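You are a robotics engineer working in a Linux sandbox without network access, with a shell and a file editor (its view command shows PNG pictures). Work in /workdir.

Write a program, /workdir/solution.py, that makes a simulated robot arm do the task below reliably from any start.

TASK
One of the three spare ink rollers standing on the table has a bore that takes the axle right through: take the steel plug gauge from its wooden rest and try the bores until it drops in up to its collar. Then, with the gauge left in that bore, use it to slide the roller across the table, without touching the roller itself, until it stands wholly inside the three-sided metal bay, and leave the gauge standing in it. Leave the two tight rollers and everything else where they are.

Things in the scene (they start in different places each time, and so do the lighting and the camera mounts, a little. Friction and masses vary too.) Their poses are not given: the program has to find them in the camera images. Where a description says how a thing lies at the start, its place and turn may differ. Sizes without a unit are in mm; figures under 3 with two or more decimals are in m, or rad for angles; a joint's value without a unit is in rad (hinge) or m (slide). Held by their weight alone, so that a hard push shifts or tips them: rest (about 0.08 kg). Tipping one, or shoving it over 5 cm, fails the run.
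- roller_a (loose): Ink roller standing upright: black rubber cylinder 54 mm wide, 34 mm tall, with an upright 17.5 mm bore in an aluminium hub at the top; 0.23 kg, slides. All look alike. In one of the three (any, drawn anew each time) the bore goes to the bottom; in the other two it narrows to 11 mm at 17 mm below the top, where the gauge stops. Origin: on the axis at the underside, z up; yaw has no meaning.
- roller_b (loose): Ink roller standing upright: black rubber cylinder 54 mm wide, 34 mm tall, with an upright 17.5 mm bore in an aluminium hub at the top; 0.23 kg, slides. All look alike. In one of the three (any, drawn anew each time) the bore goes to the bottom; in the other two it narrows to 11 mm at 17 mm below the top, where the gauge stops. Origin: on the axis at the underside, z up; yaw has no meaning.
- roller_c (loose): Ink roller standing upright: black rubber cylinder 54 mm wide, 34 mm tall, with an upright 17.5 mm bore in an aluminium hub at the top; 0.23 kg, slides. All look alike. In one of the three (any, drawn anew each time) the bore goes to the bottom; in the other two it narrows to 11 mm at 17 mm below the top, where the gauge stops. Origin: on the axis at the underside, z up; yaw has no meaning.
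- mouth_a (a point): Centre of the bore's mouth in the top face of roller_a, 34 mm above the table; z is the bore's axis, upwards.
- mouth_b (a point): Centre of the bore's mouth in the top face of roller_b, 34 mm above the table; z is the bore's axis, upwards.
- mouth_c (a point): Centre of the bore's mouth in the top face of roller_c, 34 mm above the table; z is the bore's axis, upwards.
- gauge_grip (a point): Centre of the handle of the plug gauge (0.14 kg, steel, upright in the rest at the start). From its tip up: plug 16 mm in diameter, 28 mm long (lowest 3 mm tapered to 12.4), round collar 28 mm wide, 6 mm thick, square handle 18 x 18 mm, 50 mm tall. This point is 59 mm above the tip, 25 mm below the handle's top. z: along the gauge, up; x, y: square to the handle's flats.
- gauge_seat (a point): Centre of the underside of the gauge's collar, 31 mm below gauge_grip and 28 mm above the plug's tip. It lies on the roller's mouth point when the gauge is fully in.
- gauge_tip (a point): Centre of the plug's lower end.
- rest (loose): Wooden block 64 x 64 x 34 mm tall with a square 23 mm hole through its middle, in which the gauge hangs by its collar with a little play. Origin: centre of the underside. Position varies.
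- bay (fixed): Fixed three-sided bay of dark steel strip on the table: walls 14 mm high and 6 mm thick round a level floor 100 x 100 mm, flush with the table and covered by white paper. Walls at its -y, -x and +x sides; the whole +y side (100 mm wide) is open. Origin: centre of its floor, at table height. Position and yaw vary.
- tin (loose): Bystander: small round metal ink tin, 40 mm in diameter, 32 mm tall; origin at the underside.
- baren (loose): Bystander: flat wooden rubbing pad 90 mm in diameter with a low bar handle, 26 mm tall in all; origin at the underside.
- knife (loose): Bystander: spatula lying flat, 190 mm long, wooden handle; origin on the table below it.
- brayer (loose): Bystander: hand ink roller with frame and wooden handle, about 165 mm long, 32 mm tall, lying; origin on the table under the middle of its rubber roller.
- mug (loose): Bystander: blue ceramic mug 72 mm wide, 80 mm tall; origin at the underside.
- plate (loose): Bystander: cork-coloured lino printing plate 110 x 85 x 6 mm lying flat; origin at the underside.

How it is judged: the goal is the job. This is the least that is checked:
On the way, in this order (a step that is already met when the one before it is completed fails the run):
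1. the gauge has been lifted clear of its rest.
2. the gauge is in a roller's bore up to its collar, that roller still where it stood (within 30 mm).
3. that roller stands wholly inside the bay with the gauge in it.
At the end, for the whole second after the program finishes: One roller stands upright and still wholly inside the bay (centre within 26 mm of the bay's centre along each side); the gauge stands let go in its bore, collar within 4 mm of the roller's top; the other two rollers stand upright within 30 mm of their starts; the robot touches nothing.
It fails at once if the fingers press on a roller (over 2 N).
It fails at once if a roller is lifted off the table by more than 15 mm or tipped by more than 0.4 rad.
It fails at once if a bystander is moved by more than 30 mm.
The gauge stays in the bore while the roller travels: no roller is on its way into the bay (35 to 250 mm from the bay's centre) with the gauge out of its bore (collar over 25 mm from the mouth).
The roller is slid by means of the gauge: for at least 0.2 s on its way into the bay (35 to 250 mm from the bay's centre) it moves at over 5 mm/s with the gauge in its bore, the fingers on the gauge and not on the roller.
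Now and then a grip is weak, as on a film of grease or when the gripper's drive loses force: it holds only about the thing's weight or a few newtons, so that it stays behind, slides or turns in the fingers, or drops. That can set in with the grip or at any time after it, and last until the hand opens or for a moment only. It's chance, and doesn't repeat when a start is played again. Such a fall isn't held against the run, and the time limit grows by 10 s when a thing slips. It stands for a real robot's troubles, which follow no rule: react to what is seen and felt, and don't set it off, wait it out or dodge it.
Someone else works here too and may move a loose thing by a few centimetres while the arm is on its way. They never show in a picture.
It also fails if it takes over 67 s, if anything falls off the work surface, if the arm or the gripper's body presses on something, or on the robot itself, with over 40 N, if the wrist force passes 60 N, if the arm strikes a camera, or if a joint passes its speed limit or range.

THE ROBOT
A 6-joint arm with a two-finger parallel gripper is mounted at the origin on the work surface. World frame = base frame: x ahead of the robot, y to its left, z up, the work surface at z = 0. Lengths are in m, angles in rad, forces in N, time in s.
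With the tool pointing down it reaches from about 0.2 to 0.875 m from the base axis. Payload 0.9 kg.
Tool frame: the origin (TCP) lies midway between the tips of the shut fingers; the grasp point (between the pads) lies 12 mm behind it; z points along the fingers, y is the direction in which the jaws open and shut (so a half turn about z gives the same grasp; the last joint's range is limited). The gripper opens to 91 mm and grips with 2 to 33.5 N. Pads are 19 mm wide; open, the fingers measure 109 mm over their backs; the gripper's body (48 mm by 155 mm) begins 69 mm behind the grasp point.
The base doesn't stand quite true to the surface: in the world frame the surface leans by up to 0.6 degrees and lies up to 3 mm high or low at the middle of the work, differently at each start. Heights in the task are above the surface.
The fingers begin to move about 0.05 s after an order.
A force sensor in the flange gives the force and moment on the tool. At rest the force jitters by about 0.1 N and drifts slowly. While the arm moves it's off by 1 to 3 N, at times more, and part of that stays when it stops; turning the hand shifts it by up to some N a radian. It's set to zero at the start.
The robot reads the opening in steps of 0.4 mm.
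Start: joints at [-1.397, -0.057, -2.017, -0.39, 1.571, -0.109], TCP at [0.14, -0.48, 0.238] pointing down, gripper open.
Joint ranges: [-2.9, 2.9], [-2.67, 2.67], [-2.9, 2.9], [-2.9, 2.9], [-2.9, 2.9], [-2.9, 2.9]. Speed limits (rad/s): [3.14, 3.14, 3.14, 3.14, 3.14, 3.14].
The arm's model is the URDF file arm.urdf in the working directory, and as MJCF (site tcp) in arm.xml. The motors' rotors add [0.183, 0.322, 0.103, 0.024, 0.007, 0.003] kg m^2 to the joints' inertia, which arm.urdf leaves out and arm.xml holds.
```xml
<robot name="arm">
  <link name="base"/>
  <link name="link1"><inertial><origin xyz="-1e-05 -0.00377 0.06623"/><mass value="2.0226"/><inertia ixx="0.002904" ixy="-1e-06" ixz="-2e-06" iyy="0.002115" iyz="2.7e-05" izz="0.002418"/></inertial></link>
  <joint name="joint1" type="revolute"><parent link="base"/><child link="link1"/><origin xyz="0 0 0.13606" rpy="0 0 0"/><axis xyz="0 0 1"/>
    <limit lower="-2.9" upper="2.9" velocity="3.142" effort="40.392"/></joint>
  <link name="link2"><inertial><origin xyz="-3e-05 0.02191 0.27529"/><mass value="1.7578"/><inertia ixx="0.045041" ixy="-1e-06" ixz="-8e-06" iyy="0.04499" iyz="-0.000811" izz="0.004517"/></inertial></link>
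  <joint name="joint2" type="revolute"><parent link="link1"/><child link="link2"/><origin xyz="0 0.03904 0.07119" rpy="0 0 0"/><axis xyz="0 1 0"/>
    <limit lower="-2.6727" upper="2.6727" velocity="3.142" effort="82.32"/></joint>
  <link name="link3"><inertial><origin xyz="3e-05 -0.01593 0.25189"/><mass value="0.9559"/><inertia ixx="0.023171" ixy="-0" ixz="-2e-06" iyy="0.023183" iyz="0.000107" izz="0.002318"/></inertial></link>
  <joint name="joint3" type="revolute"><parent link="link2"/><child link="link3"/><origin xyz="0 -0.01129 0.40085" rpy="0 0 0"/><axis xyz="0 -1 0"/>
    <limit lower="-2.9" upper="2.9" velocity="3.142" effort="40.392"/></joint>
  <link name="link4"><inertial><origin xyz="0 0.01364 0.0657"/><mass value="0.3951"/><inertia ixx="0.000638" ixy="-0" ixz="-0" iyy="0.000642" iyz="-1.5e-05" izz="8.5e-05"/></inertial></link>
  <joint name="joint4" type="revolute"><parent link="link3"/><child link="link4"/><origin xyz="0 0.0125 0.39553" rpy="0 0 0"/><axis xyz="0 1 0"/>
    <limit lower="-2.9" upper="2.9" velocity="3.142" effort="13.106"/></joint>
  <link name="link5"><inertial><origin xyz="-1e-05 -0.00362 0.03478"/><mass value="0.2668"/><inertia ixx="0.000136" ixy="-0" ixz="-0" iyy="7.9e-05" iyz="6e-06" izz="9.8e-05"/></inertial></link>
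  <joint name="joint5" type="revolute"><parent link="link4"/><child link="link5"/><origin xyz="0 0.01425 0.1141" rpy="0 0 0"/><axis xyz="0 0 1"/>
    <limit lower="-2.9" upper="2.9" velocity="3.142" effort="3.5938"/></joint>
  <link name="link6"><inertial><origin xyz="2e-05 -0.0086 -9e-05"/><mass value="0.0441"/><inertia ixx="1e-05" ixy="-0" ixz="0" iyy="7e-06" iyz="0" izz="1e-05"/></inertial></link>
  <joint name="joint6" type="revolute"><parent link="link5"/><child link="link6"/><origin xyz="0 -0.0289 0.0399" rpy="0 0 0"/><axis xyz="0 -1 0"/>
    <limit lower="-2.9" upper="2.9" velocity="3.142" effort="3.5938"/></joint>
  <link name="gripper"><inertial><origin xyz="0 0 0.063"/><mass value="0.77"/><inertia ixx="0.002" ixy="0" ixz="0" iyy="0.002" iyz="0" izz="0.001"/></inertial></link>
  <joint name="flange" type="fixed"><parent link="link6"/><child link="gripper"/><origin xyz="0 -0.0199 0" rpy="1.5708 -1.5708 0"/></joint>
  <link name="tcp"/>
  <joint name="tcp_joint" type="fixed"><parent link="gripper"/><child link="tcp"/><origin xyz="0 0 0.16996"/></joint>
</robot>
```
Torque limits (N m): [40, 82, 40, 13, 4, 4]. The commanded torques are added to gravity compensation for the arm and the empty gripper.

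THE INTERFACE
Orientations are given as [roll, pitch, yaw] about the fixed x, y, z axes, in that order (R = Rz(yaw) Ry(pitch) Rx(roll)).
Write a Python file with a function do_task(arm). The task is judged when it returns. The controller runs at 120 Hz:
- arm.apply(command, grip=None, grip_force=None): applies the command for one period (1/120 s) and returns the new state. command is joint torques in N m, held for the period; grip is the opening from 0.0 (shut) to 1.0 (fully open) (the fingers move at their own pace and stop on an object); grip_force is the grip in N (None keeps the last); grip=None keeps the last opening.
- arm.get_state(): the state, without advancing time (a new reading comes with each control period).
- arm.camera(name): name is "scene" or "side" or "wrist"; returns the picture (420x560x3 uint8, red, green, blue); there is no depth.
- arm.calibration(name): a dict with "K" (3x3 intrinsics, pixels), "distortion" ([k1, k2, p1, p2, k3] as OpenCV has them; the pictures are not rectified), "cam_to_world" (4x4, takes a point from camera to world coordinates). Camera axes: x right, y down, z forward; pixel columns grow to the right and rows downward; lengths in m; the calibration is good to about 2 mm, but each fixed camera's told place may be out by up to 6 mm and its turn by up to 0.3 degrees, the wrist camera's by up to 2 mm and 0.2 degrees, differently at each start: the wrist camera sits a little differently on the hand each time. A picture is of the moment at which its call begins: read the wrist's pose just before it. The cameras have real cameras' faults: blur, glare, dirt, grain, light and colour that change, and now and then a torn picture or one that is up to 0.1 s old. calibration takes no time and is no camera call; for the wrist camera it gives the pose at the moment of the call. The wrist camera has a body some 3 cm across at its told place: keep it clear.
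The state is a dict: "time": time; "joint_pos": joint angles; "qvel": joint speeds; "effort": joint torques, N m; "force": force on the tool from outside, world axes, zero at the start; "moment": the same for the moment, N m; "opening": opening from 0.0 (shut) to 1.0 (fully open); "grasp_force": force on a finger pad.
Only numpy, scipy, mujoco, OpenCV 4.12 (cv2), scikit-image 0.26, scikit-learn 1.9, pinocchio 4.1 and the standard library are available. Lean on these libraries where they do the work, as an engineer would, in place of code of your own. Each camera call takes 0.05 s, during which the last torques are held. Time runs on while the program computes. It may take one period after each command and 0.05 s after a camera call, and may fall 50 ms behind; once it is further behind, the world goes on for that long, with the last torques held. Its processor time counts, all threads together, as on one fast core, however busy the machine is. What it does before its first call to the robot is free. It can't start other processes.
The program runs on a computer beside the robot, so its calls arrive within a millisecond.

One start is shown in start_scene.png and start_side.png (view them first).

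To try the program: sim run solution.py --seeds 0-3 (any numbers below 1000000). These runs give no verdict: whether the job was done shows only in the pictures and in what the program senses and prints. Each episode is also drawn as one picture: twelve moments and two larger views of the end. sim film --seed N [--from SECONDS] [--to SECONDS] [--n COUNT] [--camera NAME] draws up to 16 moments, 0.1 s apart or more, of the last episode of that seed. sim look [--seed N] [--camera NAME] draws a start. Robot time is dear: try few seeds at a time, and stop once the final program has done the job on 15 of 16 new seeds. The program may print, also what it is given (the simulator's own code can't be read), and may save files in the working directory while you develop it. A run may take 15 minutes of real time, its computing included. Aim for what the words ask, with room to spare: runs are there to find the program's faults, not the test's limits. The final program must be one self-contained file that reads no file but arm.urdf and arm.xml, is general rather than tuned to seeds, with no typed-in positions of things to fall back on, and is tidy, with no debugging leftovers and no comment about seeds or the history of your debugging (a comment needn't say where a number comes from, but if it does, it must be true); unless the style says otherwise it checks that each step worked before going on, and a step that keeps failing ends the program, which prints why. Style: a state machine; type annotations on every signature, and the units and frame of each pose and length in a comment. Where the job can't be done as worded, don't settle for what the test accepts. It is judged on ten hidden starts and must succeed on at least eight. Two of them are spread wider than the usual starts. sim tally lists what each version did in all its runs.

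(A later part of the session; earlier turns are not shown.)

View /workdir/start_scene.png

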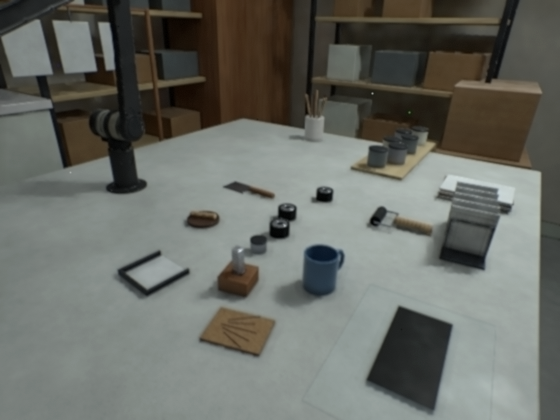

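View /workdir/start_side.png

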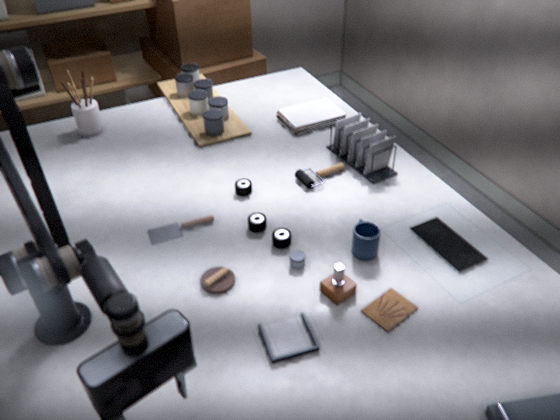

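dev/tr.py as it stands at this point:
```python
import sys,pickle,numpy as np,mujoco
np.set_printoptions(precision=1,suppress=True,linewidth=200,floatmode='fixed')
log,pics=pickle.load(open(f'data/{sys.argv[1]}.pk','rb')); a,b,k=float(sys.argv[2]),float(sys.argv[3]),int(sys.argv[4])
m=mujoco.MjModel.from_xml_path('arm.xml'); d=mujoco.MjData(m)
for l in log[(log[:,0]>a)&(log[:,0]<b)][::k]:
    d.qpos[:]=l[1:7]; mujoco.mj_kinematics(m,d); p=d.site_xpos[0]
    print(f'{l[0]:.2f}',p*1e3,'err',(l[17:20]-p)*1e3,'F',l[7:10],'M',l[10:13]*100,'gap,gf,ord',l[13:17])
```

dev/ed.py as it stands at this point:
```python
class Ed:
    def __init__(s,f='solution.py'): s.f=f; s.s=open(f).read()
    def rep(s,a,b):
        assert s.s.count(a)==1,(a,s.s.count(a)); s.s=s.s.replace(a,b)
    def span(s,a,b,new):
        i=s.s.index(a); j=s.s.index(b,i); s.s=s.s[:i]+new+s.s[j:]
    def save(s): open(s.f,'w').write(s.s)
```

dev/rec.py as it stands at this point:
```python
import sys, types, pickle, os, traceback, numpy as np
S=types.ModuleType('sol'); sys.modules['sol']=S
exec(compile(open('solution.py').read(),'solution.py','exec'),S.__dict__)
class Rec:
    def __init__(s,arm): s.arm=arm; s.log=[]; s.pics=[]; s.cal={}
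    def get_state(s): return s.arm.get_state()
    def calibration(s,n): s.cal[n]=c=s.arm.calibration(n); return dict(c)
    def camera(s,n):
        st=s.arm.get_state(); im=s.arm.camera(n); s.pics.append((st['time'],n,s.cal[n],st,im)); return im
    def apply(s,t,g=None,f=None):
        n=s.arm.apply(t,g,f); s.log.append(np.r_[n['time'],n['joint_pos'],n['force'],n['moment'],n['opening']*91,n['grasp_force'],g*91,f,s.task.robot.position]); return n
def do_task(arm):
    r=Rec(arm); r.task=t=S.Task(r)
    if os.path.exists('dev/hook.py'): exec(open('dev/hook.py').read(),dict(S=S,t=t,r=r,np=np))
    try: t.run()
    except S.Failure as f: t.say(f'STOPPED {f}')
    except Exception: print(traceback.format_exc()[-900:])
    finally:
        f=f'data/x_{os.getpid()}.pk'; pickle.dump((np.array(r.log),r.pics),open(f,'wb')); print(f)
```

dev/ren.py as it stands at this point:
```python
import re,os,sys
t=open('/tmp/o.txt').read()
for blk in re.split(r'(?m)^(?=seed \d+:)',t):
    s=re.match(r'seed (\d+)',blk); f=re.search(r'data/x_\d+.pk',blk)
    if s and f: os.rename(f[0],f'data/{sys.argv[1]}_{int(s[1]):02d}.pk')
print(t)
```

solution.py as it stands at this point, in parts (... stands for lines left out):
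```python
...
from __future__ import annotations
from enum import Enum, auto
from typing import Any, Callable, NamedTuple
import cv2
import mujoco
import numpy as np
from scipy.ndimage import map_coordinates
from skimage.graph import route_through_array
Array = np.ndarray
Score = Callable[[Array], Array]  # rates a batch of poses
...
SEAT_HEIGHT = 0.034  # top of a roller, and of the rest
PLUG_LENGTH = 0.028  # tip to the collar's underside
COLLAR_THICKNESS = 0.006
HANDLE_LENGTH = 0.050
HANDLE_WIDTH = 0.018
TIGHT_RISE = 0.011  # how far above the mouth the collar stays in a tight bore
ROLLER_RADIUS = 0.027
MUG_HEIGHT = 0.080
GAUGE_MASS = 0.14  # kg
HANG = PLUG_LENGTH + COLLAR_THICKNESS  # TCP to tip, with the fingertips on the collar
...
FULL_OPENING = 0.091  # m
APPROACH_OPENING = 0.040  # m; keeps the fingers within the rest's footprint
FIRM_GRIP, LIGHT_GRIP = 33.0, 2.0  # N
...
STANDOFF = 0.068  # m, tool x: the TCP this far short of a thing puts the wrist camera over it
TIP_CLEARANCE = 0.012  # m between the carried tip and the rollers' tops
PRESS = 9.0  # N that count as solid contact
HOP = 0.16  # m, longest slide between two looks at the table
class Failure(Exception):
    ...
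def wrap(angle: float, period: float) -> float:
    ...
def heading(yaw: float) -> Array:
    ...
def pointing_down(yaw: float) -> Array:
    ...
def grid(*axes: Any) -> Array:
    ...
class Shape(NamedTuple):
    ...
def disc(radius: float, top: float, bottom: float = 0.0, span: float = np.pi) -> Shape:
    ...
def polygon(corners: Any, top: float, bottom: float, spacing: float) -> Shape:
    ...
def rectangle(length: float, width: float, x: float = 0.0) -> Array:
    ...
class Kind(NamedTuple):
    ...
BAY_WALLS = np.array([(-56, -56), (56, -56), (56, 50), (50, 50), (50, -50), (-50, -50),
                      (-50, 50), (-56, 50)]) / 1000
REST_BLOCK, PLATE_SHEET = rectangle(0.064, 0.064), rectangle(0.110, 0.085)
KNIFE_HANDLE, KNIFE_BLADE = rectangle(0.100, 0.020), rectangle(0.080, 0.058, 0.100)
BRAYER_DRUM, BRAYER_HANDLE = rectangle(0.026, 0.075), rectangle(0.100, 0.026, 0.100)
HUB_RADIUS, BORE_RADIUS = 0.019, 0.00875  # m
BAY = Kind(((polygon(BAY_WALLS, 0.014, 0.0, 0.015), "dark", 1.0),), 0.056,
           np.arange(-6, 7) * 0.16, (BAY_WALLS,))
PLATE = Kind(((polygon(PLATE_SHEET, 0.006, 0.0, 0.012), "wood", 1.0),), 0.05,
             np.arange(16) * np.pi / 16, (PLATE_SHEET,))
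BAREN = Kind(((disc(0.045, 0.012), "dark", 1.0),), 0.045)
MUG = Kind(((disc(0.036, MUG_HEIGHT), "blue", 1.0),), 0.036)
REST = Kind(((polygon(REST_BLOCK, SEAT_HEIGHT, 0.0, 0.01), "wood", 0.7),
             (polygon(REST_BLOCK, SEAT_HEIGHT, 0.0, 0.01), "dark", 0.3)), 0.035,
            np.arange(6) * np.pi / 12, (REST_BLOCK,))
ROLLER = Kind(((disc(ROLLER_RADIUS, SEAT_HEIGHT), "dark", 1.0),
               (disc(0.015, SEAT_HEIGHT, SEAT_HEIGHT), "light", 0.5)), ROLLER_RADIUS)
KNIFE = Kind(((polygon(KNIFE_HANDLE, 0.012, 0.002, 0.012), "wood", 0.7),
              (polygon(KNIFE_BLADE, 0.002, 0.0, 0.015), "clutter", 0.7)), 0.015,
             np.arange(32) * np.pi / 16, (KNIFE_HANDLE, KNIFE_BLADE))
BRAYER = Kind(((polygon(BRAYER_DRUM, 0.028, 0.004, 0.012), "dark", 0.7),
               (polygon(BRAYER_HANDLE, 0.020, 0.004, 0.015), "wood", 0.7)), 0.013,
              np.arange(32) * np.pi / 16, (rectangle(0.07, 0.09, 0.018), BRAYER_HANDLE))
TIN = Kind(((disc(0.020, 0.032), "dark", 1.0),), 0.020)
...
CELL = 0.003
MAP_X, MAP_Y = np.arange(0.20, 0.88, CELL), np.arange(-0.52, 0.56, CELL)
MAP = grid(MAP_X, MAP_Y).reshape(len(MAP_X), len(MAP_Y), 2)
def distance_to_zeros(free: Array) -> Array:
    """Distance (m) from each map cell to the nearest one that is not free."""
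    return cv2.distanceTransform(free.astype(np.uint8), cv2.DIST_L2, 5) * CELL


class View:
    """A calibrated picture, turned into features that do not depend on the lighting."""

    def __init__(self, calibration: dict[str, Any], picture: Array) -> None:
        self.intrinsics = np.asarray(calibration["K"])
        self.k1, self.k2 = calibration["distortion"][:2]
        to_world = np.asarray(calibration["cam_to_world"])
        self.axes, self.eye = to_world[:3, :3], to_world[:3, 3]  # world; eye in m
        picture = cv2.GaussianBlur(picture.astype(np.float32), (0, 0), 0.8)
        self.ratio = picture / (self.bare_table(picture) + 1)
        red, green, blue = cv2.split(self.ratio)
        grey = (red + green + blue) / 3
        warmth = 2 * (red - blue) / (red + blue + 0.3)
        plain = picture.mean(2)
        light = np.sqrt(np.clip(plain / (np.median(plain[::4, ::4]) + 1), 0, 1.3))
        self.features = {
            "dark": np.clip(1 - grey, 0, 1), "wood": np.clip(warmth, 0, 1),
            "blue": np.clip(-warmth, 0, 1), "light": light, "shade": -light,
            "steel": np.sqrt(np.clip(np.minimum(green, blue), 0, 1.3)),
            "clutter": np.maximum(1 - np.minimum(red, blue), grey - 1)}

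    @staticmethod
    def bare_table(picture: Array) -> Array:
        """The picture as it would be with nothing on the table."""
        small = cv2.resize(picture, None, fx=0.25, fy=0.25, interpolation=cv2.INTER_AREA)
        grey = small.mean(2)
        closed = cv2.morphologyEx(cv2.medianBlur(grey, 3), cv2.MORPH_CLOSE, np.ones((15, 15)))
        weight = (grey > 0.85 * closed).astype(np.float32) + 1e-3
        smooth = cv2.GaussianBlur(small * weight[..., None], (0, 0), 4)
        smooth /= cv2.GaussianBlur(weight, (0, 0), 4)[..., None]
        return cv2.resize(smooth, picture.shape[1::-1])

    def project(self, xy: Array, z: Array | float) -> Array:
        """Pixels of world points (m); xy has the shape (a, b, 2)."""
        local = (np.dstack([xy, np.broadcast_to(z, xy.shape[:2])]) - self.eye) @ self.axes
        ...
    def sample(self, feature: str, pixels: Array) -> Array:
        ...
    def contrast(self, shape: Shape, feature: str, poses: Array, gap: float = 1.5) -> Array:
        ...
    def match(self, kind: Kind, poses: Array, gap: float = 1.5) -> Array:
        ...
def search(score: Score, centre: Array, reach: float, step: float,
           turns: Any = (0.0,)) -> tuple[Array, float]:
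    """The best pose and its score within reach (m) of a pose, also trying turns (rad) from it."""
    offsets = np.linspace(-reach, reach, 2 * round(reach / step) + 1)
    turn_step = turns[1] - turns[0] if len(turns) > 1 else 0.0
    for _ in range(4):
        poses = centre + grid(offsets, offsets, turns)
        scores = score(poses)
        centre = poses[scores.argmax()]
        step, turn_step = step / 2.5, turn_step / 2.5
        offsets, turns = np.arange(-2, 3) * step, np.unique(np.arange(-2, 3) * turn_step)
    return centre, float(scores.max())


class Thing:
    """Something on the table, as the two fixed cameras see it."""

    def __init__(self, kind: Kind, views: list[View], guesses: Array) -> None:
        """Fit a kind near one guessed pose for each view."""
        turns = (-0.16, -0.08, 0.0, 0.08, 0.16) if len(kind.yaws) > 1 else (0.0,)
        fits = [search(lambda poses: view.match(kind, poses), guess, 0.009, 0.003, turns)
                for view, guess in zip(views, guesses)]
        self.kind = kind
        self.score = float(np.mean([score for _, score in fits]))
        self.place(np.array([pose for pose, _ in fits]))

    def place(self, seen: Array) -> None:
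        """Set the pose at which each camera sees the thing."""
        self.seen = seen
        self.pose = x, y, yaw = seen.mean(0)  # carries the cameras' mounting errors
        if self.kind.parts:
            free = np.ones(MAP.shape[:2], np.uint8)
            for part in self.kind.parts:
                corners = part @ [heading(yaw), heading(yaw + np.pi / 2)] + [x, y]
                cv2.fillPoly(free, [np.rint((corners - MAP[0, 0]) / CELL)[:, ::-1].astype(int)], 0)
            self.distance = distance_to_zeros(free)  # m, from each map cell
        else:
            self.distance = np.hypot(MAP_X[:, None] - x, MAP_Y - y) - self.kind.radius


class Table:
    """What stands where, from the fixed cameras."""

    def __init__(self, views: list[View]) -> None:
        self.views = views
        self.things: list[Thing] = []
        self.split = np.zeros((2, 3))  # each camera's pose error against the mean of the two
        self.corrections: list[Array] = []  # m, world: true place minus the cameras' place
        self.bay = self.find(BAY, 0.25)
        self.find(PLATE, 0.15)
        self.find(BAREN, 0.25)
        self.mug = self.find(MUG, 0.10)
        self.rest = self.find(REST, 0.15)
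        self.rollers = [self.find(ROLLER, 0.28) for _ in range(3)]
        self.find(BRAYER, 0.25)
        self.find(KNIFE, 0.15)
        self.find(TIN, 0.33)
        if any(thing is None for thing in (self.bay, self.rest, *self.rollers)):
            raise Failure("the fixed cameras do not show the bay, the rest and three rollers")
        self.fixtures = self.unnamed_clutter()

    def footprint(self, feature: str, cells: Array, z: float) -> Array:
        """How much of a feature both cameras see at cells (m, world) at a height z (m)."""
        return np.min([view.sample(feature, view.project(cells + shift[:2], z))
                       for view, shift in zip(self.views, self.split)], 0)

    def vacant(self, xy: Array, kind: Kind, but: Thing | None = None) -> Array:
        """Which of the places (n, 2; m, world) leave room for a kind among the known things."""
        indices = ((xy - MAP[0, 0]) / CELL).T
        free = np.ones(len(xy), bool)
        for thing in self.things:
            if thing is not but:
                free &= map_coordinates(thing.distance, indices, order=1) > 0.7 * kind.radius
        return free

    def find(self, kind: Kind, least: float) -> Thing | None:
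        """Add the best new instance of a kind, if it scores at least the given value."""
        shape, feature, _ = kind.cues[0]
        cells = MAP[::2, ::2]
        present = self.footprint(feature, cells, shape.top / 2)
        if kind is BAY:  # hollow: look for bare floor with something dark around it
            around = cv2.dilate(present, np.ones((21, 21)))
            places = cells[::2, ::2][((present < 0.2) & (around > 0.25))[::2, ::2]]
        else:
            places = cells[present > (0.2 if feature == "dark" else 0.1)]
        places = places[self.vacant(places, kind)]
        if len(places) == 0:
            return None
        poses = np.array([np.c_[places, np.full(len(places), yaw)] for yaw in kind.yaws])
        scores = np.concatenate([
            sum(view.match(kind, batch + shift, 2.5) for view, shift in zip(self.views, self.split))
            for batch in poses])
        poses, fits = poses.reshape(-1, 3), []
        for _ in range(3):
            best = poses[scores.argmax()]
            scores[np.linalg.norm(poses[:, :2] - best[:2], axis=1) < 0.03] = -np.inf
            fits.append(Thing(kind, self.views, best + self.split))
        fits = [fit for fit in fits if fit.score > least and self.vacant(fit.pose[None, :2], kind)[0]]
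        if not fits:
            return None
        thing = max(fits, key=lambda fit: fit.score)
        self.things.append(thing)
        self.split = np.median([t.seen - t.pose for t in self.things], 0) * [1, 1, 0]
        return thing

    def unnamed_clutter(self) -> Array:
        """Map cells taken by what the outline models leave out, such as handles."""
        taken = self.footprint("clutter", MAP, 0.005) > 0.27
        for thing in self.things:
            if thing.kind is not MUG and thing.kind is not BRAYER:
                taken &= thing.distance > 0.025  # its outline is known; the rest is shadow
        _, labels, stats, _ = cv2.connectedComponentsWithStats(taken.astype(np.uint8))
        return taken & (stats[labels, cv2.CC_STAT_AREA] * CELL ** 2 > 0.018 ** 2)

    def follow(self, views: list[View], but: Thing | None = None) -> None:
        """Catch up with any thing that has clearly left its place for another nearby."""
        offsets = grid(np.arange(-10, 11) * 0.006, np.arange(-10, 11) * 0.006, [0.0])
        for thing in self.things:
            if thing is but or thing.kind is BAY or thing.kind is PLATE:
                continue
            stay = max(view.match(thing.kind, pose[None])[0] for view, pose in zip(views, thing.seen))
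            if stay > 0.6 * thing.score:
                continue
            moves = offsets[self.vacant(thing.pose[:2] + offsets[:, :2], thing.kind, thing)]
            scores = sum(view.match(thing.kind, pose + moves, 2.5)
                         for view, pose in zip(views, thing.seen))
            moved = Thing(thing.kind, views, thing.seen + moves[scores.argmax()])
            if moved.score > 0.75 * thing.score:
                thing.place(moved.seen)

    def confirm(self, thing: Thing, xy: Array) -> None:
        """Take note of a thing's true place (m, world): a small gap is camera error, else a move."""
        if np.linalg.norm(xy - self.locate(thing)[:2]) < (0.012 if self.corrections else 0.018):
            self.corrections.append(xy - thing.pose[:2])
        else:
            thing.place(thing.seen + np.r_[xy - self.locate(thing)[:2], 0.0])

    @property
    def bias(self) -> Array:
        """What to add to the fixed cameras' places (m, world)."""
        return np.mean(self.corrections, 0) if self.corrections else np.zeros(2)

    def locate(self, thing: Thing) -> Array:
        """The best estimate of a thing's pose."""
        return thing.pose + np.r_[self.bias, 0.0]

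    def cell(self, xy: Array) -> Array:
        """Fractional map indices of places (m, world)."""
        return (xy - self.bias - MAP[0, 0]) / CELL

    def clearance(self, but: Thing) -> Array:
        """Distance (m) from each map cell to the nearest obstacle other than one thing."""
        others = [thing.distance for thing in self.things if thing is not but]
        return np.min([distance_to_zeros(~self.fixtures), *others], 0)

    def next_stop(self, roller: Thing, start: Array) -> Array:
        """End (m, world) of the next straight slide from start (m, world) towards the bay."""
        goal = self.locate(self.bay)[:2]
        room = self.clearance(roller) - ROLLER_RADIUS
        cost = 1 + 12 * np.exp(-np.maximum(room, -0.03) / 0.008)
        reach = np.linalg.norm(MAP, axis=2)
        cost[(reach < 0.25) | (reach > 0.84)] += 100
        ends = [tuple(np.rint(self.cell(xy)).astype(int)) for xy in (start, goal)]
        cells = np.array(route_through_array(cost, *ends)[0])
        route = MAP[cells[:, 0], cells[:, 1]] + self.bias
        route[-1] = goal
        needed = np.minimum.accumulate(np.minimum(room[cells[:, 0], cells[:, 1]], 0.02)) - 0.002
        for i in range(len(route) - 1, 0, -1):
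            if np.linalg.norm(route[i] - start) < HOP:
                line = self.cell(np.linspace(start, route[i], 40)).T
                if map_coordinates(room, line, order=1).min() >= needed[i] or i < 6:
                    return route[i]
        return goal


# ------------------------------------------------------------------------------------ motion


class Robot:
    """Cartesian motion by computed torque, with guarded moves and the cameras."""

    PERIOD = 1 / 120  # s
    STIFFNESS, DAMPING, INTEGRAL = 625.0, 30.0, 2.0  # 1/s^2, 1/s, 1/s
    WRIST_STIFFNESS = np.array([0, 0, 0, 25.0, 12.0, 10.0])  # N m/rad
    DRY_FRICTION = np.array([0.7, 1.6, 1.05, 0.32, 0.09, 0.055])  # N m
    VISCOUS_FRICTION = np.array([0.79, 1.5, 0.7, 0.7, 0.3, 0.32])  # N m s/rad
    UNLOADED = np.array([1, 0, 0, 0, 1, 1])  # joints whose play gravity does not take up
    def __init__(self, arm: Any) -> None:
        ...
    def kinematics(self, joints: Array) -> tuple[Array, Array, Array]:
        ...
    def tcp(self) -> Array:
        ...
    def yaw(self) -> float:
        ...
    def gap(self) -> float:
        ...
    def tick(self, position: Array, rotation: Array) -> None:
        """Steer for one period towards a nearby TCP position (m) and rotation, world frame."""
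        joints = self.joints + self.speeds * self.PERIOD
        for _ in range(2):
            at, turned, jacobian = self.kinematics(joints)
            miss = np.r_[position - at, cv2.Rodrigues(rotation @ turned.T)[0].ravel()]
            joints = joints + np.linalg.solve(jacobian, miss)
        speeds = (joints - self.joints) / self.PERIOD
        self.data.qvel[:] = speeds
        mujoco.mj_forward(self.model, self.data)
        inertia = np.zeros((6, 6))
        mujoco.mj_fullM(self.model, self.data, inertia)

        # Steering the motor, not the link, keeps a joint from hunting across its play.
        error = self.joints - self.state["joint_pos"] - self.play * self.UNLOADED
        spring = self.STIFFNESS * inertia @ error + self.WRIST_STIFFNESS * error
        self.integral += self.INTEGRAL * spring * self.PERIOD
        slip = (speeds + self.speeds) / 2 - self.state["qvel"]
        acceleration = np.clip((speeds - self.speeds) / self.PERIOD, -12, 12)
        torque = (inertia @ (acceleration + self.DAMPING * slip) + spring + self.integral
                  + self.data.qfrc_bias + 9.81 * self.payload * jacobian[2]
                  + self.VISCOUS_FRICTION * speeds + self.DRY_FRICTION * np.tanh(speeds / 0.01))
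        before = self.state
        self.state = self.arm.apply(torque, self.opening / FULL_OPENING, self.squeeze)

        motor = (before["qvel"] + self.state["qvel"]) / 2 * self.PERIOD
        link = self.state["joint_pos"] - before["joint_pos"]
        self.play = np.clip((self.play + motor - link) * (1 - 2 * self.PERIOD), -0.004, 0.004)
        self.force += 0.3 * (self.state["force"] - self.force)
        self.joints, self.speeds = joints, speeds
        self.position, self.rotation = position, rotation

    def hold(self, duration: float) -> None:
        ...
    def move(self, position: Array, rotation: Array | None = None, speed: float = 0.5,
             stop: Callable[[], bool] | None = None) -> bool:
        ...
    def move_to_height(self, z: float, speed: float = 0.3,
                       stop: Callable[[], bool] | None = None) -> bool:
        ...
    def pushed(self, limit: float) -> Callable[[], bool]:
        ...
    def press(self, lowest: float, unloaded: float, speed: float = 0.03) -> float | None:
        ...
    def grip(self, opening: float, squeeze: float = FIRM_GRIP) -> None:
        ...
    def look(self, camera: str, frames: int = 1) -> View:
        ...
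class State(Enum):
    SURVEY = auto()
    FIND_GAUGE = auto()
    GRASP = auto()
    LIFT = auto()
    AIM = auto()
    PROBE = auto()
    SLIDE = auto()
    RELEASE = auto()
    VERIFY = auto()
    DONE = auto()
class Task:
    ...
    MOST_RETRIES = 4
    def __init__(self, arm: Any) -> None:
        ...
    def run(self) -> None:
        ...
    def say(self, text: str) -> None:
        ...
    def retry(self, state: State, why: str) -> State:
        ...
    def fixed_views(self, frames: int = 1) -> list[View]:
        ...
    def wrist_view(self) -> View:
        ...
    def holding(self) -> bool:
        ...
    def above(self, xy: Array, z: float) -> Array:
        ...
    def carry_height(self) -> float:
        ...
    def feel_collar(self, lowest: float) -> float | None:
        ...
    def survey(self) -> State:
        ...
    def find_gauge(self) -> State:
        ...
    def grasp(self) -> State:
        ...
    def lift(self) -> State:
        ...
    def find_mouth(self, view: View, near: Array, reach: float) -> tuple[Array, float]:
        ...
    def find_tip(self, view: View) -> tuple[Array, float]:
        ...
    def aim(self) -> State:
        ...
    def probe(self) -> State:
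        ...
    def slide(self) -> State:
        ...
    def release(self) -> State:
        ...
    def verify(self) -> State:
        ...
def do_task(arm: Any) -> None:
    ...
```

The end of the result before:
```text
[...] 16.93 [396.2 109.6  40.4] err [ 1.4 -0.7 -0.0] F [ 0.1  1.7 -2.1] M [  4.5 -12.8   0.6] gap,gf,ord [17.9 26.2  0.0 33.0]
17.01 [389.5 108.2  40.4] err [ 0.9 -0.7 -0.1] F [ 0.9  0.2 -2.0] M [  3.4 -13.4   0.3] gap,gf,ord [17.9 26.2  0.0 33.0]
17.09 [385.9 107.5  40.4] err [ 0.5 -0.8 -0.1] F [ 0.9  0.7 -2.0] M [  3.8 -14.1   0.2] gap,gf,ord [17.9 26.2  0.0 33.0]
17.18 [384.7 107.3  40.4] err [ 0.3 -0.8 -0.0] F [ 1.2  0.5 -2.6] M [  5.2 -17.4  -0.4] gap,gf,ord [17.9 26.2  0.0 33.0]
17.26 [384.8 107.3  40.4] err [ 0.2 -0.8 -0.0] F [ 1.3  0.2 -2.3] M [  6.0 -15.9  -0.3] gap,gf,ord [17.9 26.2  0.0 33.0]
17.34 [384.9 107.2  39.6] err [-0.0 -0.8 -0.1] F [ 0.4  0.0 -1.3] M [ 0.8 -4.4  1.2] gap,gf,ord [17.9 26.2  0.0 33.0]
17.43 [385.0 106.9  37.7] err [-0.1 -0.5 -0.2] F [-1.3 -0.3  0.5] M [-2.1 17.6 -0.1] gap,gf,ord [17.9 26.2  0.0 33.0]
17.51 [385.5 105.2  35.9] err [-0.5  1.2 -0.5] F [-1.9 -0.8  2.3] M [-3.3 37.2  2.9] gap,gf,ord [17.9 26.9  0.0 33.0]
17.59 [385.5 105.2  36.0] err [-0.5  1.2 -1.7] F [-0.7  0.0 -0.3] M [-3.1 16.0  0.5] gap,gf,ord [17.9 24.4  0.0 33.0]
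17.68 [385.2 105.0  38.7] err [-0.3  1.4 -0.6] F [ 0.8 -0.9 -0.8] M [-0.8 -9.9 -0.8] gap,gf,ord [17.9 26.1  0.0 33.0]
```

```bash
cd /workdir; cat > dev/gf.py <<'E'
import sys,pickle,numpy as np,glob
for f in sorted(glob.glob(f'data/{sys.argv[1]}_*.pk')):
    log,_=pickle.load(open(f,'rb')); out=[]; last=None
    for i,l in enumerate(log):
        if i>12 and (log[i-12:i+1,16]==33).all() and l[15]==0 and l[13]<24:
            if last is None or abs(l[14]-last[0])>5 or abs(l[13]-last[1])>.7: out.append(f'{l[0]:.2f}:{l[14]:.0f}N/{l[13]:.1f}'); last=(l[14],l[13])
    print(f[5:-3],' '.join(out[:40]))
E
python dev/gf.py a; python dev/tr.py a_03 7.9 8.8 5
python - <<'E'
import sys; sys.path.insert(0,'dev')
from ed import Ed
e=Ed()
e.span("        spring = self.STIFFNESS","        self.integral +=",'''        stiffness = self.upright(self.STIFFNESS * inertia + np.diag(self.WRIST_STIFFNESS), jacobian)
        spring = stiffness @ error
''')
e.rep("        torque = (inertia @ (acceleration + self.DAMPING * slip) + spring + self.integral\n","        torque = (inertia @ (acceleration + self.DAMPING * slip) + spring + self.integral\n")
e.rep("    def tick(",'''    @staticmethod
    def upright(stiffness: Array, jacobian: Array) -> Array:
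        """A joint stiffness reshaped so that a vertical force moves the TCP only vertically."""
        rise = np.linalg.inv(jacobian)[:, 2]
        level = np.eye(6) - np.outer(rise, jacobian[2])
        vertical = rise @ stiffness @ rise
        return level.T @ stiffness @ level + vertical * np.outer(jacobian[2], jacobian[2])

    def tick(''')
e.save()
E
cat > dev/loc2.py <<'E'
import sys; sys.path.insert(0,'.')
src=open('dev/loc.py').read(); exec(src[:src.index('def run')])
import solution as S
class Arm:
    def __init__(s,q):
        s.d=mujoco.MjData(ms); s.g=mujoco.MjData(ms); s.d.qpos[::2]=q; s.F=np.zeros(3); s.floor=-1; s.rng=np.random.default_rng(0); s.log=[]
    def get_state(s): return dict(time=s.d.time,joint_pos=s.d.qpos[::2]+s.d.qpos[1::2],qvel=s.d.qvel[::2]+s.rng.normal(0,.0015,6),force=s.F+s.rng.normal(0,.3,3),opening=.2,grasp_force=30)
    def apply(s,tau,g,f):
        s.g.qpos[:]=s.d.qpos; mujoco.mj_forward(ms,s.g)
        for i in range(8):
            p,_,J=fk(s.d.qpos[::2]+s.d.qpos[1::2]); vz=J[2]@(s.d.qvel[::2]+s.d.qvel[1::2]); s.F=np.array([0,0,max(0,(s.floor-p[2])*3e4-60*vz) if p[2]<s.floor else 0])
            s.d.qfrc_applied[:]=np.repeat(J[:3].T@s.F,2); s.d.qfrc_applied[::2]+=tau+s.g.qfrc_bias[::2]; mujoco.mj_step(ms,s.d)
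        s.log.append(np.r_[p,s.F[2],abs(s.d.qvel[::2]).max()]); return s.get_state()
if __name__=='__main__':
  for up in (0,1):
   for x in (.3,.5,.75):
    p=np.array([x,.1,.08]); a=Arm(ik(p,np.array([-.3,.4,-1.6,-.4,1.57,-.1]),40)); r=S.Robot(a)
    if not up: r.upright=lambda k,j:k
    r.hold(.3); a.floor=.06; n=len(a.log); h=r.press(.04,0,.04); r.hold(.1); r.move_to_height(h+.0005); r.hold(.3); L=np.array(a.log[n:])
    M=np.zeros((6,6)); mujoco.mj_fullM(r.model,r.data,M); K=r.upright(625*M+np.diag(r.WRIST_STIFFNESS),r.kinematics(r.joints)[2])
    print(up,x,round(h,4),'lateral',abs(L[:,:2]-p[:2]).max(0)*1e3,'F',L[:,3].max().round(1),L[-1,3].round(1),np.sqrt(np.sort(np.linalg.eigvals(np.linalg.solve(M,K)).real)))
E
OMP_NUM_THREADS=1 python dev/loc2.py
```

```text
a_00 5.11:0N/23.8 5.12:0N/22.7 5.12:0N/21.6 5.13:0N/20.1 5.14:0N/19.0 5.15:4N/17.9 5.16:33N/17.9 10.08:38N/17.9
a_01 4.87:0N/23.8 4.88:0N/22.7 4.88:0N/21.6 4.89:0N/20.1 4.90:1N/19.0 4.91:21N/17.9 4.92:33N/17.9 13.56:38N/17.9
a_02 4.40:0N/23.8 4.41:0N/22.7 4.42:0N/21.6 4.42:1N/20.1 4.43:0N/19.0 4.44:4N/17.9 4.45:33N/17.9 9.34:38N/17.9
a_03 4.83:0N/23.8 4.83:0N/22.7 4.84:0N/21.6 4.85:0N/20.1 4.86:0N/19.0 4.87:3N/17.9 4.88:33N/17.9 8.12:28N/17.9
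7.94 [436.2   4.6  78.1] err [ 0.0 -0.7  0.0] F [-1.0 -0.3 -1.8] M [ 0.4 -0.4  0.9] gap,gf,ord [17.9 37.4  0.0 33.0]
8.04 [436.2   4.6  78.1] err [ 0.1 -0.7  0.0] F [-1.7  0.1 -2.0] M [ 1.3  7.4 -1.4] gap,gf,ord [17.9 37.4  0.0 33.0]
8.08 [437.5   4.4  78.2] err [-0.3 -0.4 -0.1] F [-1.0  0.1 -2.3] M [ 1.1  4.4 -0.3] gap,gf,ord [17.9 33.6  0.0 33.0]
8.12 [440.9   3.8  78.2] err [-0.7  0.7 -0.1] F [-2.4 -1.2 -1.0] M [-6.0 13.6  0.3] gap,gf,ord [17.9 27.4  0.0 33.0]
8.17 [446.7   4.1  78.3] err [-1.3  1.1 -0.2] F [-2.6 -0.6 -2.2] M [-0.5 11.6  0.4] gap,gf,ord [17.9 26.4  0.0 33.0]
8.21 [454.4   4.7  78.3] err [-1.8  1.5 -0.2] F [-3.9 -0.8 -2.9] M [ 0.6  7.3 -0.3] gap,gf,ord [17.9 26.3  0.0 33.0]
8.25 [463.5   5.8  78.3] err [-2.1  1.8 -0.2] F [-2.8  0.8 -2.0] M [-0.4  3.9 -0.4] gap,gf,ord [17.9 26.2  0.0 33.0]
8.29 [473.1   7.4  78.3] err [-2.3  1.6 -0.2] F [-2.1  0.6 -0.3] M [ 0.4 -1.5 -0.6] gap,gf,ord [17.9 26.2  0.0 33.0]
8.33 [482.3   9.3  78.3] err [-2.2  1.1 -0.2] F [-0.2 -0.3 -1.8] M [-1.5 -4.5 -0.5] gap,gf,ord [17.9 26.2  0.0 33.0]
8.38 [490.3  11.6  78.3] err [-2.0 -0.0 -0.2] F [-0.4 -0.5 -0.8] M [ 9.0 -9.2 -1.6] gap,gf,ord [17.9 26.2  0.0 33.0]
8.42 [496.3  13.1  78.4] err [-1.6 -0.6 -0.3] F [-0.3 -0.7 -2.1] M [ 2.5 -9.3 -0.7] gap,gf,ord [17.9 26.2  0.0 33.0]
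8.46 [499.8  14.4  78.4] err [-1.1 -1.3 -0.3] F [-0.2  0.0 -1.6] M [ 1.0 -8.2 -0.0] gap,gf,ord [17.9 26.2  0.0 33.0]
8.50 [501.2  15.1  78.4] err [-0.6 -1.7 -0.3] F [-0.7  0.2 -2.0] M [ 3.0 -5.3  0.0] gap,gf,ord [17.9 26.2  0.0 33.0]
8.54 [501.3  14.9  78.3] err [-0.2 -1.4 -0.2] F [-1.9 -0.2 -2.1] M [1.8 5.3 0.4] gap,gf,ord [17.9 26.2  0.0 33.0]
8.58 [501.3  14.6  78.3] err [-0.2 -1.2 -0.2] F [-1.3  0.1 -2.0] M [0.5 2.2 1.0] gap,gf,ord [17.9 26.2  0.0 33.0]
8.62 [501.3  14.4  78.3] err [-0.2 -1.0 -0.2] F [-1.2  0.3 -2.3] M [0.5 0.9 0.7] gap,gf,ord [17.9 26.2  0.0 33.0]
8.67 [501.3  14.4  78.3] err [-0.2 -0.9 -0.2] F [-1.3  0.1 -1.9] M [ 0.8  0.9 -0.2] gap,gf,ord [17.9 26.2  0.0 33.0]
8.76 [501.3  14.5  78.3] err [-0.2 -1.1 -0.2] F [-1.5  0.4 -2.2] M [ 1.1  1.6 -0.6] gap,gf,ord [17.9 26.2  0.0 33.0]
0 0.3 0.0597 lateral [5.62 1.26] F 9.9 2.1 [25.   25.   25.   35.12 36.7  54.4 ]
0 0.5 0.0597 lateral [4.72 1.3 ] F 10.0 2.1 [25.   25.   25.   35.36 37.3  54.39]
0 0.75 0.0597 lateral [3.69 1.26] F 9.7 2.0 [25.   25.   25.   35.6  37.46 54.39]
1 0.3 0.0595 lateral [0.99 0.93] F 15.8 0.0 [19.06 25.   29.39 36.7  54.4  98.83]
1 0.5 0.0596 lateral [1.58 1.3 ] F 11.1 0.0 [19.99 25.   28.52 37.3  54.39 61.67]
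1 0.75 0.0597 lateral [2.03 1.09] F 10.2 0.0 [20.8  25.   28.32 37.46 48.89 54.39]
```

```bash
cd /workdir; python - <<'E'
import sys; sys.path.insert(0,'dev')
from ed import Ed
e=Ed()
e.span("    @staticmethod\n    def upright","    def tick(",'''    @staticmethod
    def upright(gain: Array, vertical: float, jacobian: Array) -> Array:
        """A joint gain, reshaped so that a vertical force moves the TCP only vertically."""
        level = np.eye(6) - np.outer(np.linalg.inv(jacobian)[:, 2], jacobian[2])
        return level.T @ gain @ level + vertical * np.outer(jacobian[2], jacobian[2])

''')
e.span("        stiffness = self.upright","        self.integral +=",'''        stiffness = self.STIFFNESS * inertia + np.diag(self.WRIST_STIFFNESS)
        spring = self.upright(stiffness, self.VERTICAL_STIFFNESS, jacobian) @ error
''')
e.rep("        torque = (inertia @ (acceleration + self.DAMPING * slip) + spring + self.integral\n","        damper = self.upright(self.DAMPING * inertia, self.VERTICAL_DAMPING, jacobian) @ slip\n        torque = (inertia @ acceleration + spring + damper + self.integral\n")
e.rep("    WRIST_STIFFNESS =","    VERTICAL_STIFFNESS, VERTICAL_DAMPING = 2000.0, 70.0  # N/m, N s/m\n    WRIST_STIFFNESS =")
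e.save()
e=Ed('dev/loc2.py'); e.rep("(0,1)","(1,)"); e.rep("r.WRIST_STIFFNESS),r.kinematics(r.joints)[2])","r.WRIST_STIFFNESS),2000,r.kinematics(r.joints)[2]); D=r.upright(30*M,70,r.kinematics(r.joints)[2]); print(np.sort(np.linalg.eigvals(np.linalg.solve(M,D)).real), np.sort(np.linalg.eigvals(D/m.dof_armature[:,None]).real)/120,np.sort(np.linalg.eigvals(30*M/m.dof_armature[:,None]).real)/120)"); e.rep("(.3,.5,.75)","(.24,.3,.5,.75,.82)"); e.save()
E
OMP_NUM_THREADS=1 python dev/loc2.py
```

```text
[   0.43   30.     30.     30.     30.   2638.79] [ 0.01  0.33  0.52  1.2   1.3  49.45] [0.33 0.4  0.52 0.74 1.24 1.36]
1 0.24 1.1576 lateral [1166.36 1017.99] F 82567291.4 0.0 [  3.51  25.    25.91  36.73  54.39 235.91]
[27.88 30.   30.   30.   30.   68.81] [0.32 0.4  0.42 0.62 0.64 1.56] [0.32 0.39 0.42 0.48 0.64 0.98]
1 0.3 1.1576 lateral [1262.65 1123.11] F 92134244.3 0.0 [24.49 25.   31.72 35.96 44.07 54.43]
[  2.84  30.    30.    30.    30.   278.8 ] [ 0.04  0.33  0.51  0.79  1.59 12.55] [0.33 0.41 0.45 0.51 1.58 2.55]
1 0.5 -0.7457 lateral [1473.02  831.4 ] F 27291423.7 0.0 [ 8.88 25.   27.82 37.05 54.39 78.04]
[15.08 30.   30.   30.   30.   73.15] [0.3  0.33 0.42 0.5  1.96 4.5 ] [0.33 0.34 0.5  0.56 1.96 2.49]
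1 0.75 0.0597 lateral [1.06 1.06] F 9.8 0.0 [20.46 25.   28.19 37.46 48.42 54.39]
[16.22 30.   30.   30.   30.   69.68] [0.32 0.33 0.4  0.51 2.29 4.54] [0.33 0.33 0.5  0.53 2.29 2.7 ]
1 0.82 0.0597 lateral [1.01 0.9 ] F 10.1 0.0 [21.15 25.   28.29 37.47 47.39 54.39]
WARNING: Nan, Inf or huge value in QACC at DOF 7. The simulation is unstable. Time = 0.0750.

WARNING: Nan, Inf or huge value in QACC at DOF 0. The simulation is unstable. Time = 0.0979.

WARNING: Nan, Inf or huge value in QACC at DOF 1. The simulation is unstable. Time = 0.1750.
```

```bash
cd /workdir; python - <<'E'
import sys; sys.path.insert(0,'dev')
from ed import Ed
e=Ed()
e.rep("        damper = self.upright(self.DAMPING * inertia, self.VERTICAL_DAMPING, jacobian) @ slip\n        torque = (inertia @ acceleration + spring + damper + self.integral\n","        torque = (inertia @ (acceleration + self.DAMPING * slip) + spring + self.integral\n")
e.rep("    VERTICAL_STIFFNESS, VERTICAL_DAMPING = 2000.0, 70.0  # N/m, N s/m\n","    VERTICAL_STIFFNESS = 1600.0  # N/m\n")
e.save()
e=Ed('dev/loc2.py'); e.span("; D=r.upright","\n",""); e.rep(",2000,",",1600,"); e.save()
E
OMP_NUM_THREADS=1 python dev/loc2.py; rm -f MUJOCO_LOG.TXT;  sim run dev/rec.py --seeds 4-11 > /tmp/o.txt; python dev/ren.py a | grep -v -E "SLIDE|to \[|PROBE|AIM$|LIFT|GRASP|SURVEY|printed|data/|drawn|RELEASE|VERIFY|FIND|seat 0.0[0-9]{6}"; python dev/gf.py a
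```

```text
1 0.24 0.0595 lateral [0.99 0.75] F 14.3 0.0 [ 7.91 25.   29.61 36.34 54.4  93.83]
1 0.3 0.0596 lateral [1.09 1.17] F 13.8 0.0 [ 9.61 25.   28.61 36.7  54.4  78.46]
1 0.5 0.0597 lateral [1.88 1.19] F 9.9 0.0 [15.18 25.   27.71 37.3  54.39 54.9 ]
1 0.75 0.0597 lateral [2.2 1.1] F 10.0 0.0 [19.12 25.   27.77 37.46 47.02 54.39]
1 0.82 0.0597 lateral [2.08 0.92] F 9.8 0.0 [19.87 25.   27.79 37.47 45.95 54.39]
seed 4: ran (16.01 s, 0.95 s of it while the program computed)
  peaks (forces smoothed over 0.04 s; joint_speed as a share of its limit): {'wrist_N': 8.79, 'joint_speed': 0.45}
      3.1 s  host 0.49 [ 0.0081 -0.0067  0.    ]
      3.1 s  handle 0.39 [-0.0003  0.0002  0.0176]
      4.7 s  gap 0.0179
      5.5 s  seat 0.0424 in hand [0.0009 0.    ]
      7.6 s  mouth 0.53 [0.0017 0.002 ] tip 0.10 [0.0046 0.0045]
      8.5 s  hover 0.53 [ 0.0406 -0.0031]
      8.5 s  the roller has been moved
      9.2 s  mouth 0.54 [-0.0002 -0.0001] tip 0.20 [0.0019 0.0082]
     10.1 s  hover 0.54 [0.0397 0.0002]
     10.1 s  the roller has been moved
     10.7 s  mouth 0.54 [-0.0004 -0.0001] tip 0.20 [0.0019 0.0077]
     11.6 s  hover 0.54 [0.0396 0.0011]
     11.6 s  the roller has been moved
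     12.3 s  mouth 0.54 [-0.0004 -0.0001] tip 0.19 [0.002  0.0079]
     13.2 s  hover 0.54 [0.0397 0.0007]
     13.2 s  the roller has been moved
     13.8 s  mouth 0.54 [-0.0004 -0.0001] tip 0.21 [0.0018 0.0081]
     14.7 s  hover 0.53 [0.0399 0.0009]
     14.7 s  STOPPED the roller has been moved
seed 5: ran (30.21 s, 0.84 s of it while the program computed)
  peaks (forces smoothed over 0.04 s; joint_speed as a share of its limit): {'wrist_N': 9.23, 'joint_speed': 0.55}
      3.3 s  host 0.25 [0.     0.0002 0.0128]
      3.3 s  handle 0.44 [ 4.10e-03 -1.00e-04 -2.24e-01]
      4.9 s  gap 0.0182
      5.8 s  seat 0.0375 in hand [0.0008 0.    ]
      7.5 s  mouth 0.51 [ 0.0054 -0.0049] tip 0.55 [-0.0016  0.0008]
      8.4 s  hover 0.27 [0.0008 0.0001]
      9.8 s  rise 0.0120 force [-0.7 -1.8 -0.9]
     11.3 s  mouth 0.41 [0.0005 0.001 ] tip 0.58 [-0.0015  0.0015]
     12.2 s  hover 0.20 [0.0007 0.0007]
     13.6 s  rise 0.0118 force [-0.9 -1.9 -1.3]
     15.1 s  mouth 0.42 [-0.0001  0.0031] tip 0.56 [-0.0027  0.001 ]
     16.0 s  hover 0.21 [0.0004 0.0007]
     17.6 s  rise 0.0018 force [-1.2 -2.  -1.7]
     28.9 s  done: the roller stands in the bay with the gauge in it
seed 6: ran (29.96 s, 0.85 s of it while the program computed)
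  peaks (forces smoothed over 0.04 s; joint_speed as a share of its limit): {'wrist_N': 8.19, 'joint_speed': 0.47}
      3.3 s  host 0.43 [ 0.0014 -0.0069  0.    ]
      3.3 s  handle 0.37 [-0.0003 -0.0004 -0.1256]
      4.9 s  gap 0.0179
      5.7 s  seat 0.0412 in hand [0.0005 0.    ]
      7.3 s  mouth 0.49 [-0.0005  0.0018] tip 0.16 [0.0008 0.0026]
      8.2 s  hover 0.33 [0.     0.0002]
      9.7 s  rise 0.0110 force [-2.7 -1.  -1.2]
     11.2 s  mouth 0.47 [-0.0011  0.0012] tip 0.21 [-0.0009  0.002 ]
     12.1 s  hover 0.34 [-0.0004  0.0001]
     13.5 s  rise 0.0110 force [-3.1 -0.8 -1.1]
     15.0 s  mouth 0.48 [-0.0005  0.0021] tip 0.26 [-0.0009  0.0027]
     15.9 s  hover 0.34 [-0.0005 -0.0004]
     17.5 s  rise 0.0010 force [-3.2 -0.5 -1.8]
     28.7 s  done: the roller stands in the bay with the gauge in it
seed 7: ran (32.62 s, 0.86 s of it while the program computed)
  peaks (forces smoothed over 0.04 s; joint_speed as a share of its limit): {'wrist_N': 7.93, 'joint_speed': 0.57}
      2.8 s  host 0.47 [ 0.0037 -0.005  -0.048 ]
      2.8 s  handle 0.47 [ 0.0007 -0.0002  0.016 ]
      4.5 s  gap 0.0179
      5.4 s  seat 0.0395 in hand [0.0008 0.    ]
      7.5 s  mouth 0.57 [-0.0007  0.0025] tip 0.32 [-0.0005  0.0006]
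      8.4 s  hover 0.36 [0.0001 0.0001]
      9.7 s  rise 0.0130 force [-1.9  1.2 -1.3]
     11.3 s  mouth 0.56 [ 0.0055 -0.0087] tip 0.31 [-0.0005  0.0007]
     12.2 s  hover 0.38 [ 0.0003 -0.0001]
     13.5 s  rise 0.0121 force [-2.1  0.7 -0.9]
     15.0 s  mouth 0.56 [-0.0012  0.0034] tip 0.31 [-0.0006  0.0007]
     15.9 s  hover 0.39 [0.0003 0.0001]
     17.5 s  rise 0.0009 force [-1.9  0.7 -2. ]
     31.3 s  done: the roller stands in the bay with the gauge in it
seed 8: ran (30.67 s, 0.68 s of it while the program computed)
  peaks (forces smoothed over 0.04 s; joint_speed as a share of its limit): {'wrist_N': 7.76, 'joint_speed': 0.55}
      2.8 s  host 0.47 [-0.0028  0.0074  0.032 ]
      2.8 s  handle 0.38 [-0.0002  0.      0.0696]
      4.3 s  gap 0.0179
      5.2 s  seat 0.0395 in hand [0.0009 0.    ]
      7.1 s  mouth 0.54 [-0.0052  0.008 ] tip 0.28 [-0.0005  0.0007]
      8.0 s  hover 0.34 [0.0005 0.0001]
      9.4 s  rise 0.0106 force [ 4.5  0.7 -1.5]
     10.9 s  mouth 0.55 [0.0005 0.0044] tip 0.27 [-0.0006  0.0005]
     11.8 s  hover 0.33 [ 0.0005 -0.0001]
     13.1 s  rise 0.0108 force [ 4.8  0.5 -1.9]
     14.6 s  mouth 0.53 [0.0001 0.0043] tip 0.27 [-0.0005  0.0008]
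     15.5 s  hover 0.31 [ 0.0006 -0.0001]
     17.1 s  rise 0.0004 force [ 4.6  0.7 -1.4]
     29.4 s  done: the roller stands in the bay with the gauge in it
seed 9: ran (30.36 s, 0.76 s of it while the program computed)
  peaks (forces smoothed over 0.04 s; joint_speed as a share of its limit): {'wrist_N': 9.55, 'joint_speed': 0.55}
      3.0 s  host 0.39 [ 0.0085 -0.0062  0.0192]
      3.0 s  handle 0.37 [-0.0001  0.0007  0.0536]
      4.6 s  gap 0.0179
      5.5 s  seat 0.0388 in hand [0.0006 0.    ]
      7.2 s  mouth 0.48 [0.0017 0.0006] tip 0.27 [-0.0011  0.0022]
      8.1 s  hover 0.30 [ 0.001  -0.0001]
      9.5 s  rise 0.0102 force [-0.8  2.1 -1.5]
     11.1 s  mouth 0.50 [-0.0059  0.0114] tip 0.28 [-0.0019  0.0015]
     12.0 s  hover 0.30 [0.0008 0.0001]
     13.4 s  rise 0.0105 force [-0.9  1.8 -1.9]
     14.9 s  mouth 0.50 [ 0.003  -0.0031] tip 0.29 [-0.002  0.002]
     15.8 s  hover 0.30 [0.0005 0.0003]
     17.4 s  rise 0.0004 force [-0.8  1.8 -1.8]
     29.1 s  done: the roller stands in the bay with the gauge in it
seed 10: ran (30.98 s, 0.72 s of it while the program computed)
  peaks (forces smoothed over 0.04 s; joint_speed as a share of its limit): {'wrist_N': 9.19, 'joint_speed': 0.57}
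      2.9 s  host 0.39 [ 0.0014 -0.0081  0.0192]
      2.9 s  handle 0.38 [ 1.000e-04  2.000e-04 -1.904e-01]
      4.5 s  gap 0.0179
      5.3 s  seat 0.0398 in hand [0.001 0.   ]
      7.3 s  mouth 0.53 [ 0.0004 -0.0011] tip 0.27 [-0.001  -0.0001]
      8.2 s  hover 0.33 [0.0007 0.0001]
      9.5 s  rise 0.0117 force [ 0.7 -1.9 -1.9]
     11.1 s  mouth 0.53 [-0.0002  0.0008] tip 0.28 [-0.001   0.0003]
     12.0 s  hover 0.35 [0.0008 0.0002]
     13.5 s  rise 0.0010 force [ 0.8 -1.5 -1.5]
     29.7 s  done: the roller stands in the bay with the gauge in it
seed 11: ran (20.77 s, 0.96 s of it while the program computed)
  peaks (forces smoothed over 0.04 s; joint_speed as a share of its limit): {'wrist_N': 8.12, 'joint_speed': 0.54}
      3.1 s  host 0.47 [-0.0005 -0.0002 -0.0192]
      3.1 s  handle 0.39 [-0.0007 -0.0003 -0.0568]
      4.7 s  gap 0.0179
      5.6 s  seat 0.0381 in hand [0.0009 0.    ]
      8.1 s  mouth 0.51 [0.0005 0.0043] tip 0.26 [0.0003 0.0013]
      9.0 s  hover 0.36 [0.001 0.   ]
     10.7 s  rise -0.0013 force [ 1.5  0.8 -1.5]
     19.5 s  done: the roller stands in the bay with the gauge in it
8 run

a_00 5.11:0N/23.8 5.12:0N/22.7 5.12:0N/21.6 5.13:0N/20.1 5.14:0N/19.0 5.15:4N/17.9 5.16:33N/17.9 10.08:38N/17.9
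a_01 4.87:0N/23.8 4.88:0N/22.7 4.88:0N/21.6 4.89:0N/20.1 4.90:1N/19.0 4.91:21N/17.9 4.92:33N/17.9 13.56:38N/17.9
a_02 4.40:0N/23.8 4.41:0N/22.7 4.42:0N/21.6 4.42:1N/20.1 4.43:0N/19.0 4.44:4N/17.9 4.45:33N/17.9 9.34:38N/17.9
a_03 4.83:0N/23.8 4.83:0N/22.7 4.84:0N/21.6 4.85:0N/20.1 4.86:0N/19.0 4.87:3N/17.9 4.88:33N/17.9 8.12:28N/17.9
a_04 4.62:0N/23.8 4.63:0N/22.7 4.64:0N/21.6 4.65:0N/20.1 4.66:0N/19.0 4.67:4N/17.9 4.67:33N/17.9 5.35:7N/17.9 7.82:33N/17.5
a_05 4.83:0N/23.8 4.83:0N/22.7 4.84:0N/21.6 4.85:0N/20.1 4.86:1N/19.0 4.87:30N/18.2 5.68:38N/17.9
a_06 4.83:0N/23.8 4.83:0N/22.7 4.84:0N/21.6 4.85:0N/20.1 4.86:1N/19.0 4.87:3N/17.9 4.88:33N/17.9 7.04:25N/17.9 7.06:17N/17.9 7.19:33N/17.9 13.32:38N/17.9
a_07 4.37:0N/23.8 4.38:0N/22.7 4.38:0N/21.6 4.39:0N/20.1 4.40:1N/19.0 4.41:5N/17.9 4.42:33N/17.9
a_08 4.24:0N/23.8 4.25:0N/22.7 4.26:0N/21.6 4.27:1N/20.1 4.28:0N/19.0 4.28:4N/17.9 4.29:33N/17.9 18.47:38N/17.9
a_09 4.53:0N/23.8 4.54:0N/22.7 4.55:0N/21.6 4.56:0N/20.1 4.57:0N/19.0 4.58:7N/17.9 4.58:33N/17.9 9.38:41N/17.9
a_10 4.38:0N/23.8 4.39:0N/22.7 4.40:0N/21.6 4.41:0N/20.1 4.42:0N/19.0 4.42:4N/17.9 4.43:33N/17.9 5.17:38N/17.9
a_11 4.63:1N/23.8 4.64:0N/22.7 4.65:0N/21.6 4.66:0N/20.1 4.67:0N/19.0 4.67:4N/17.9 4.68:33N/17.9 5.50:10N/17.9 5.75:33N/17.9
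```

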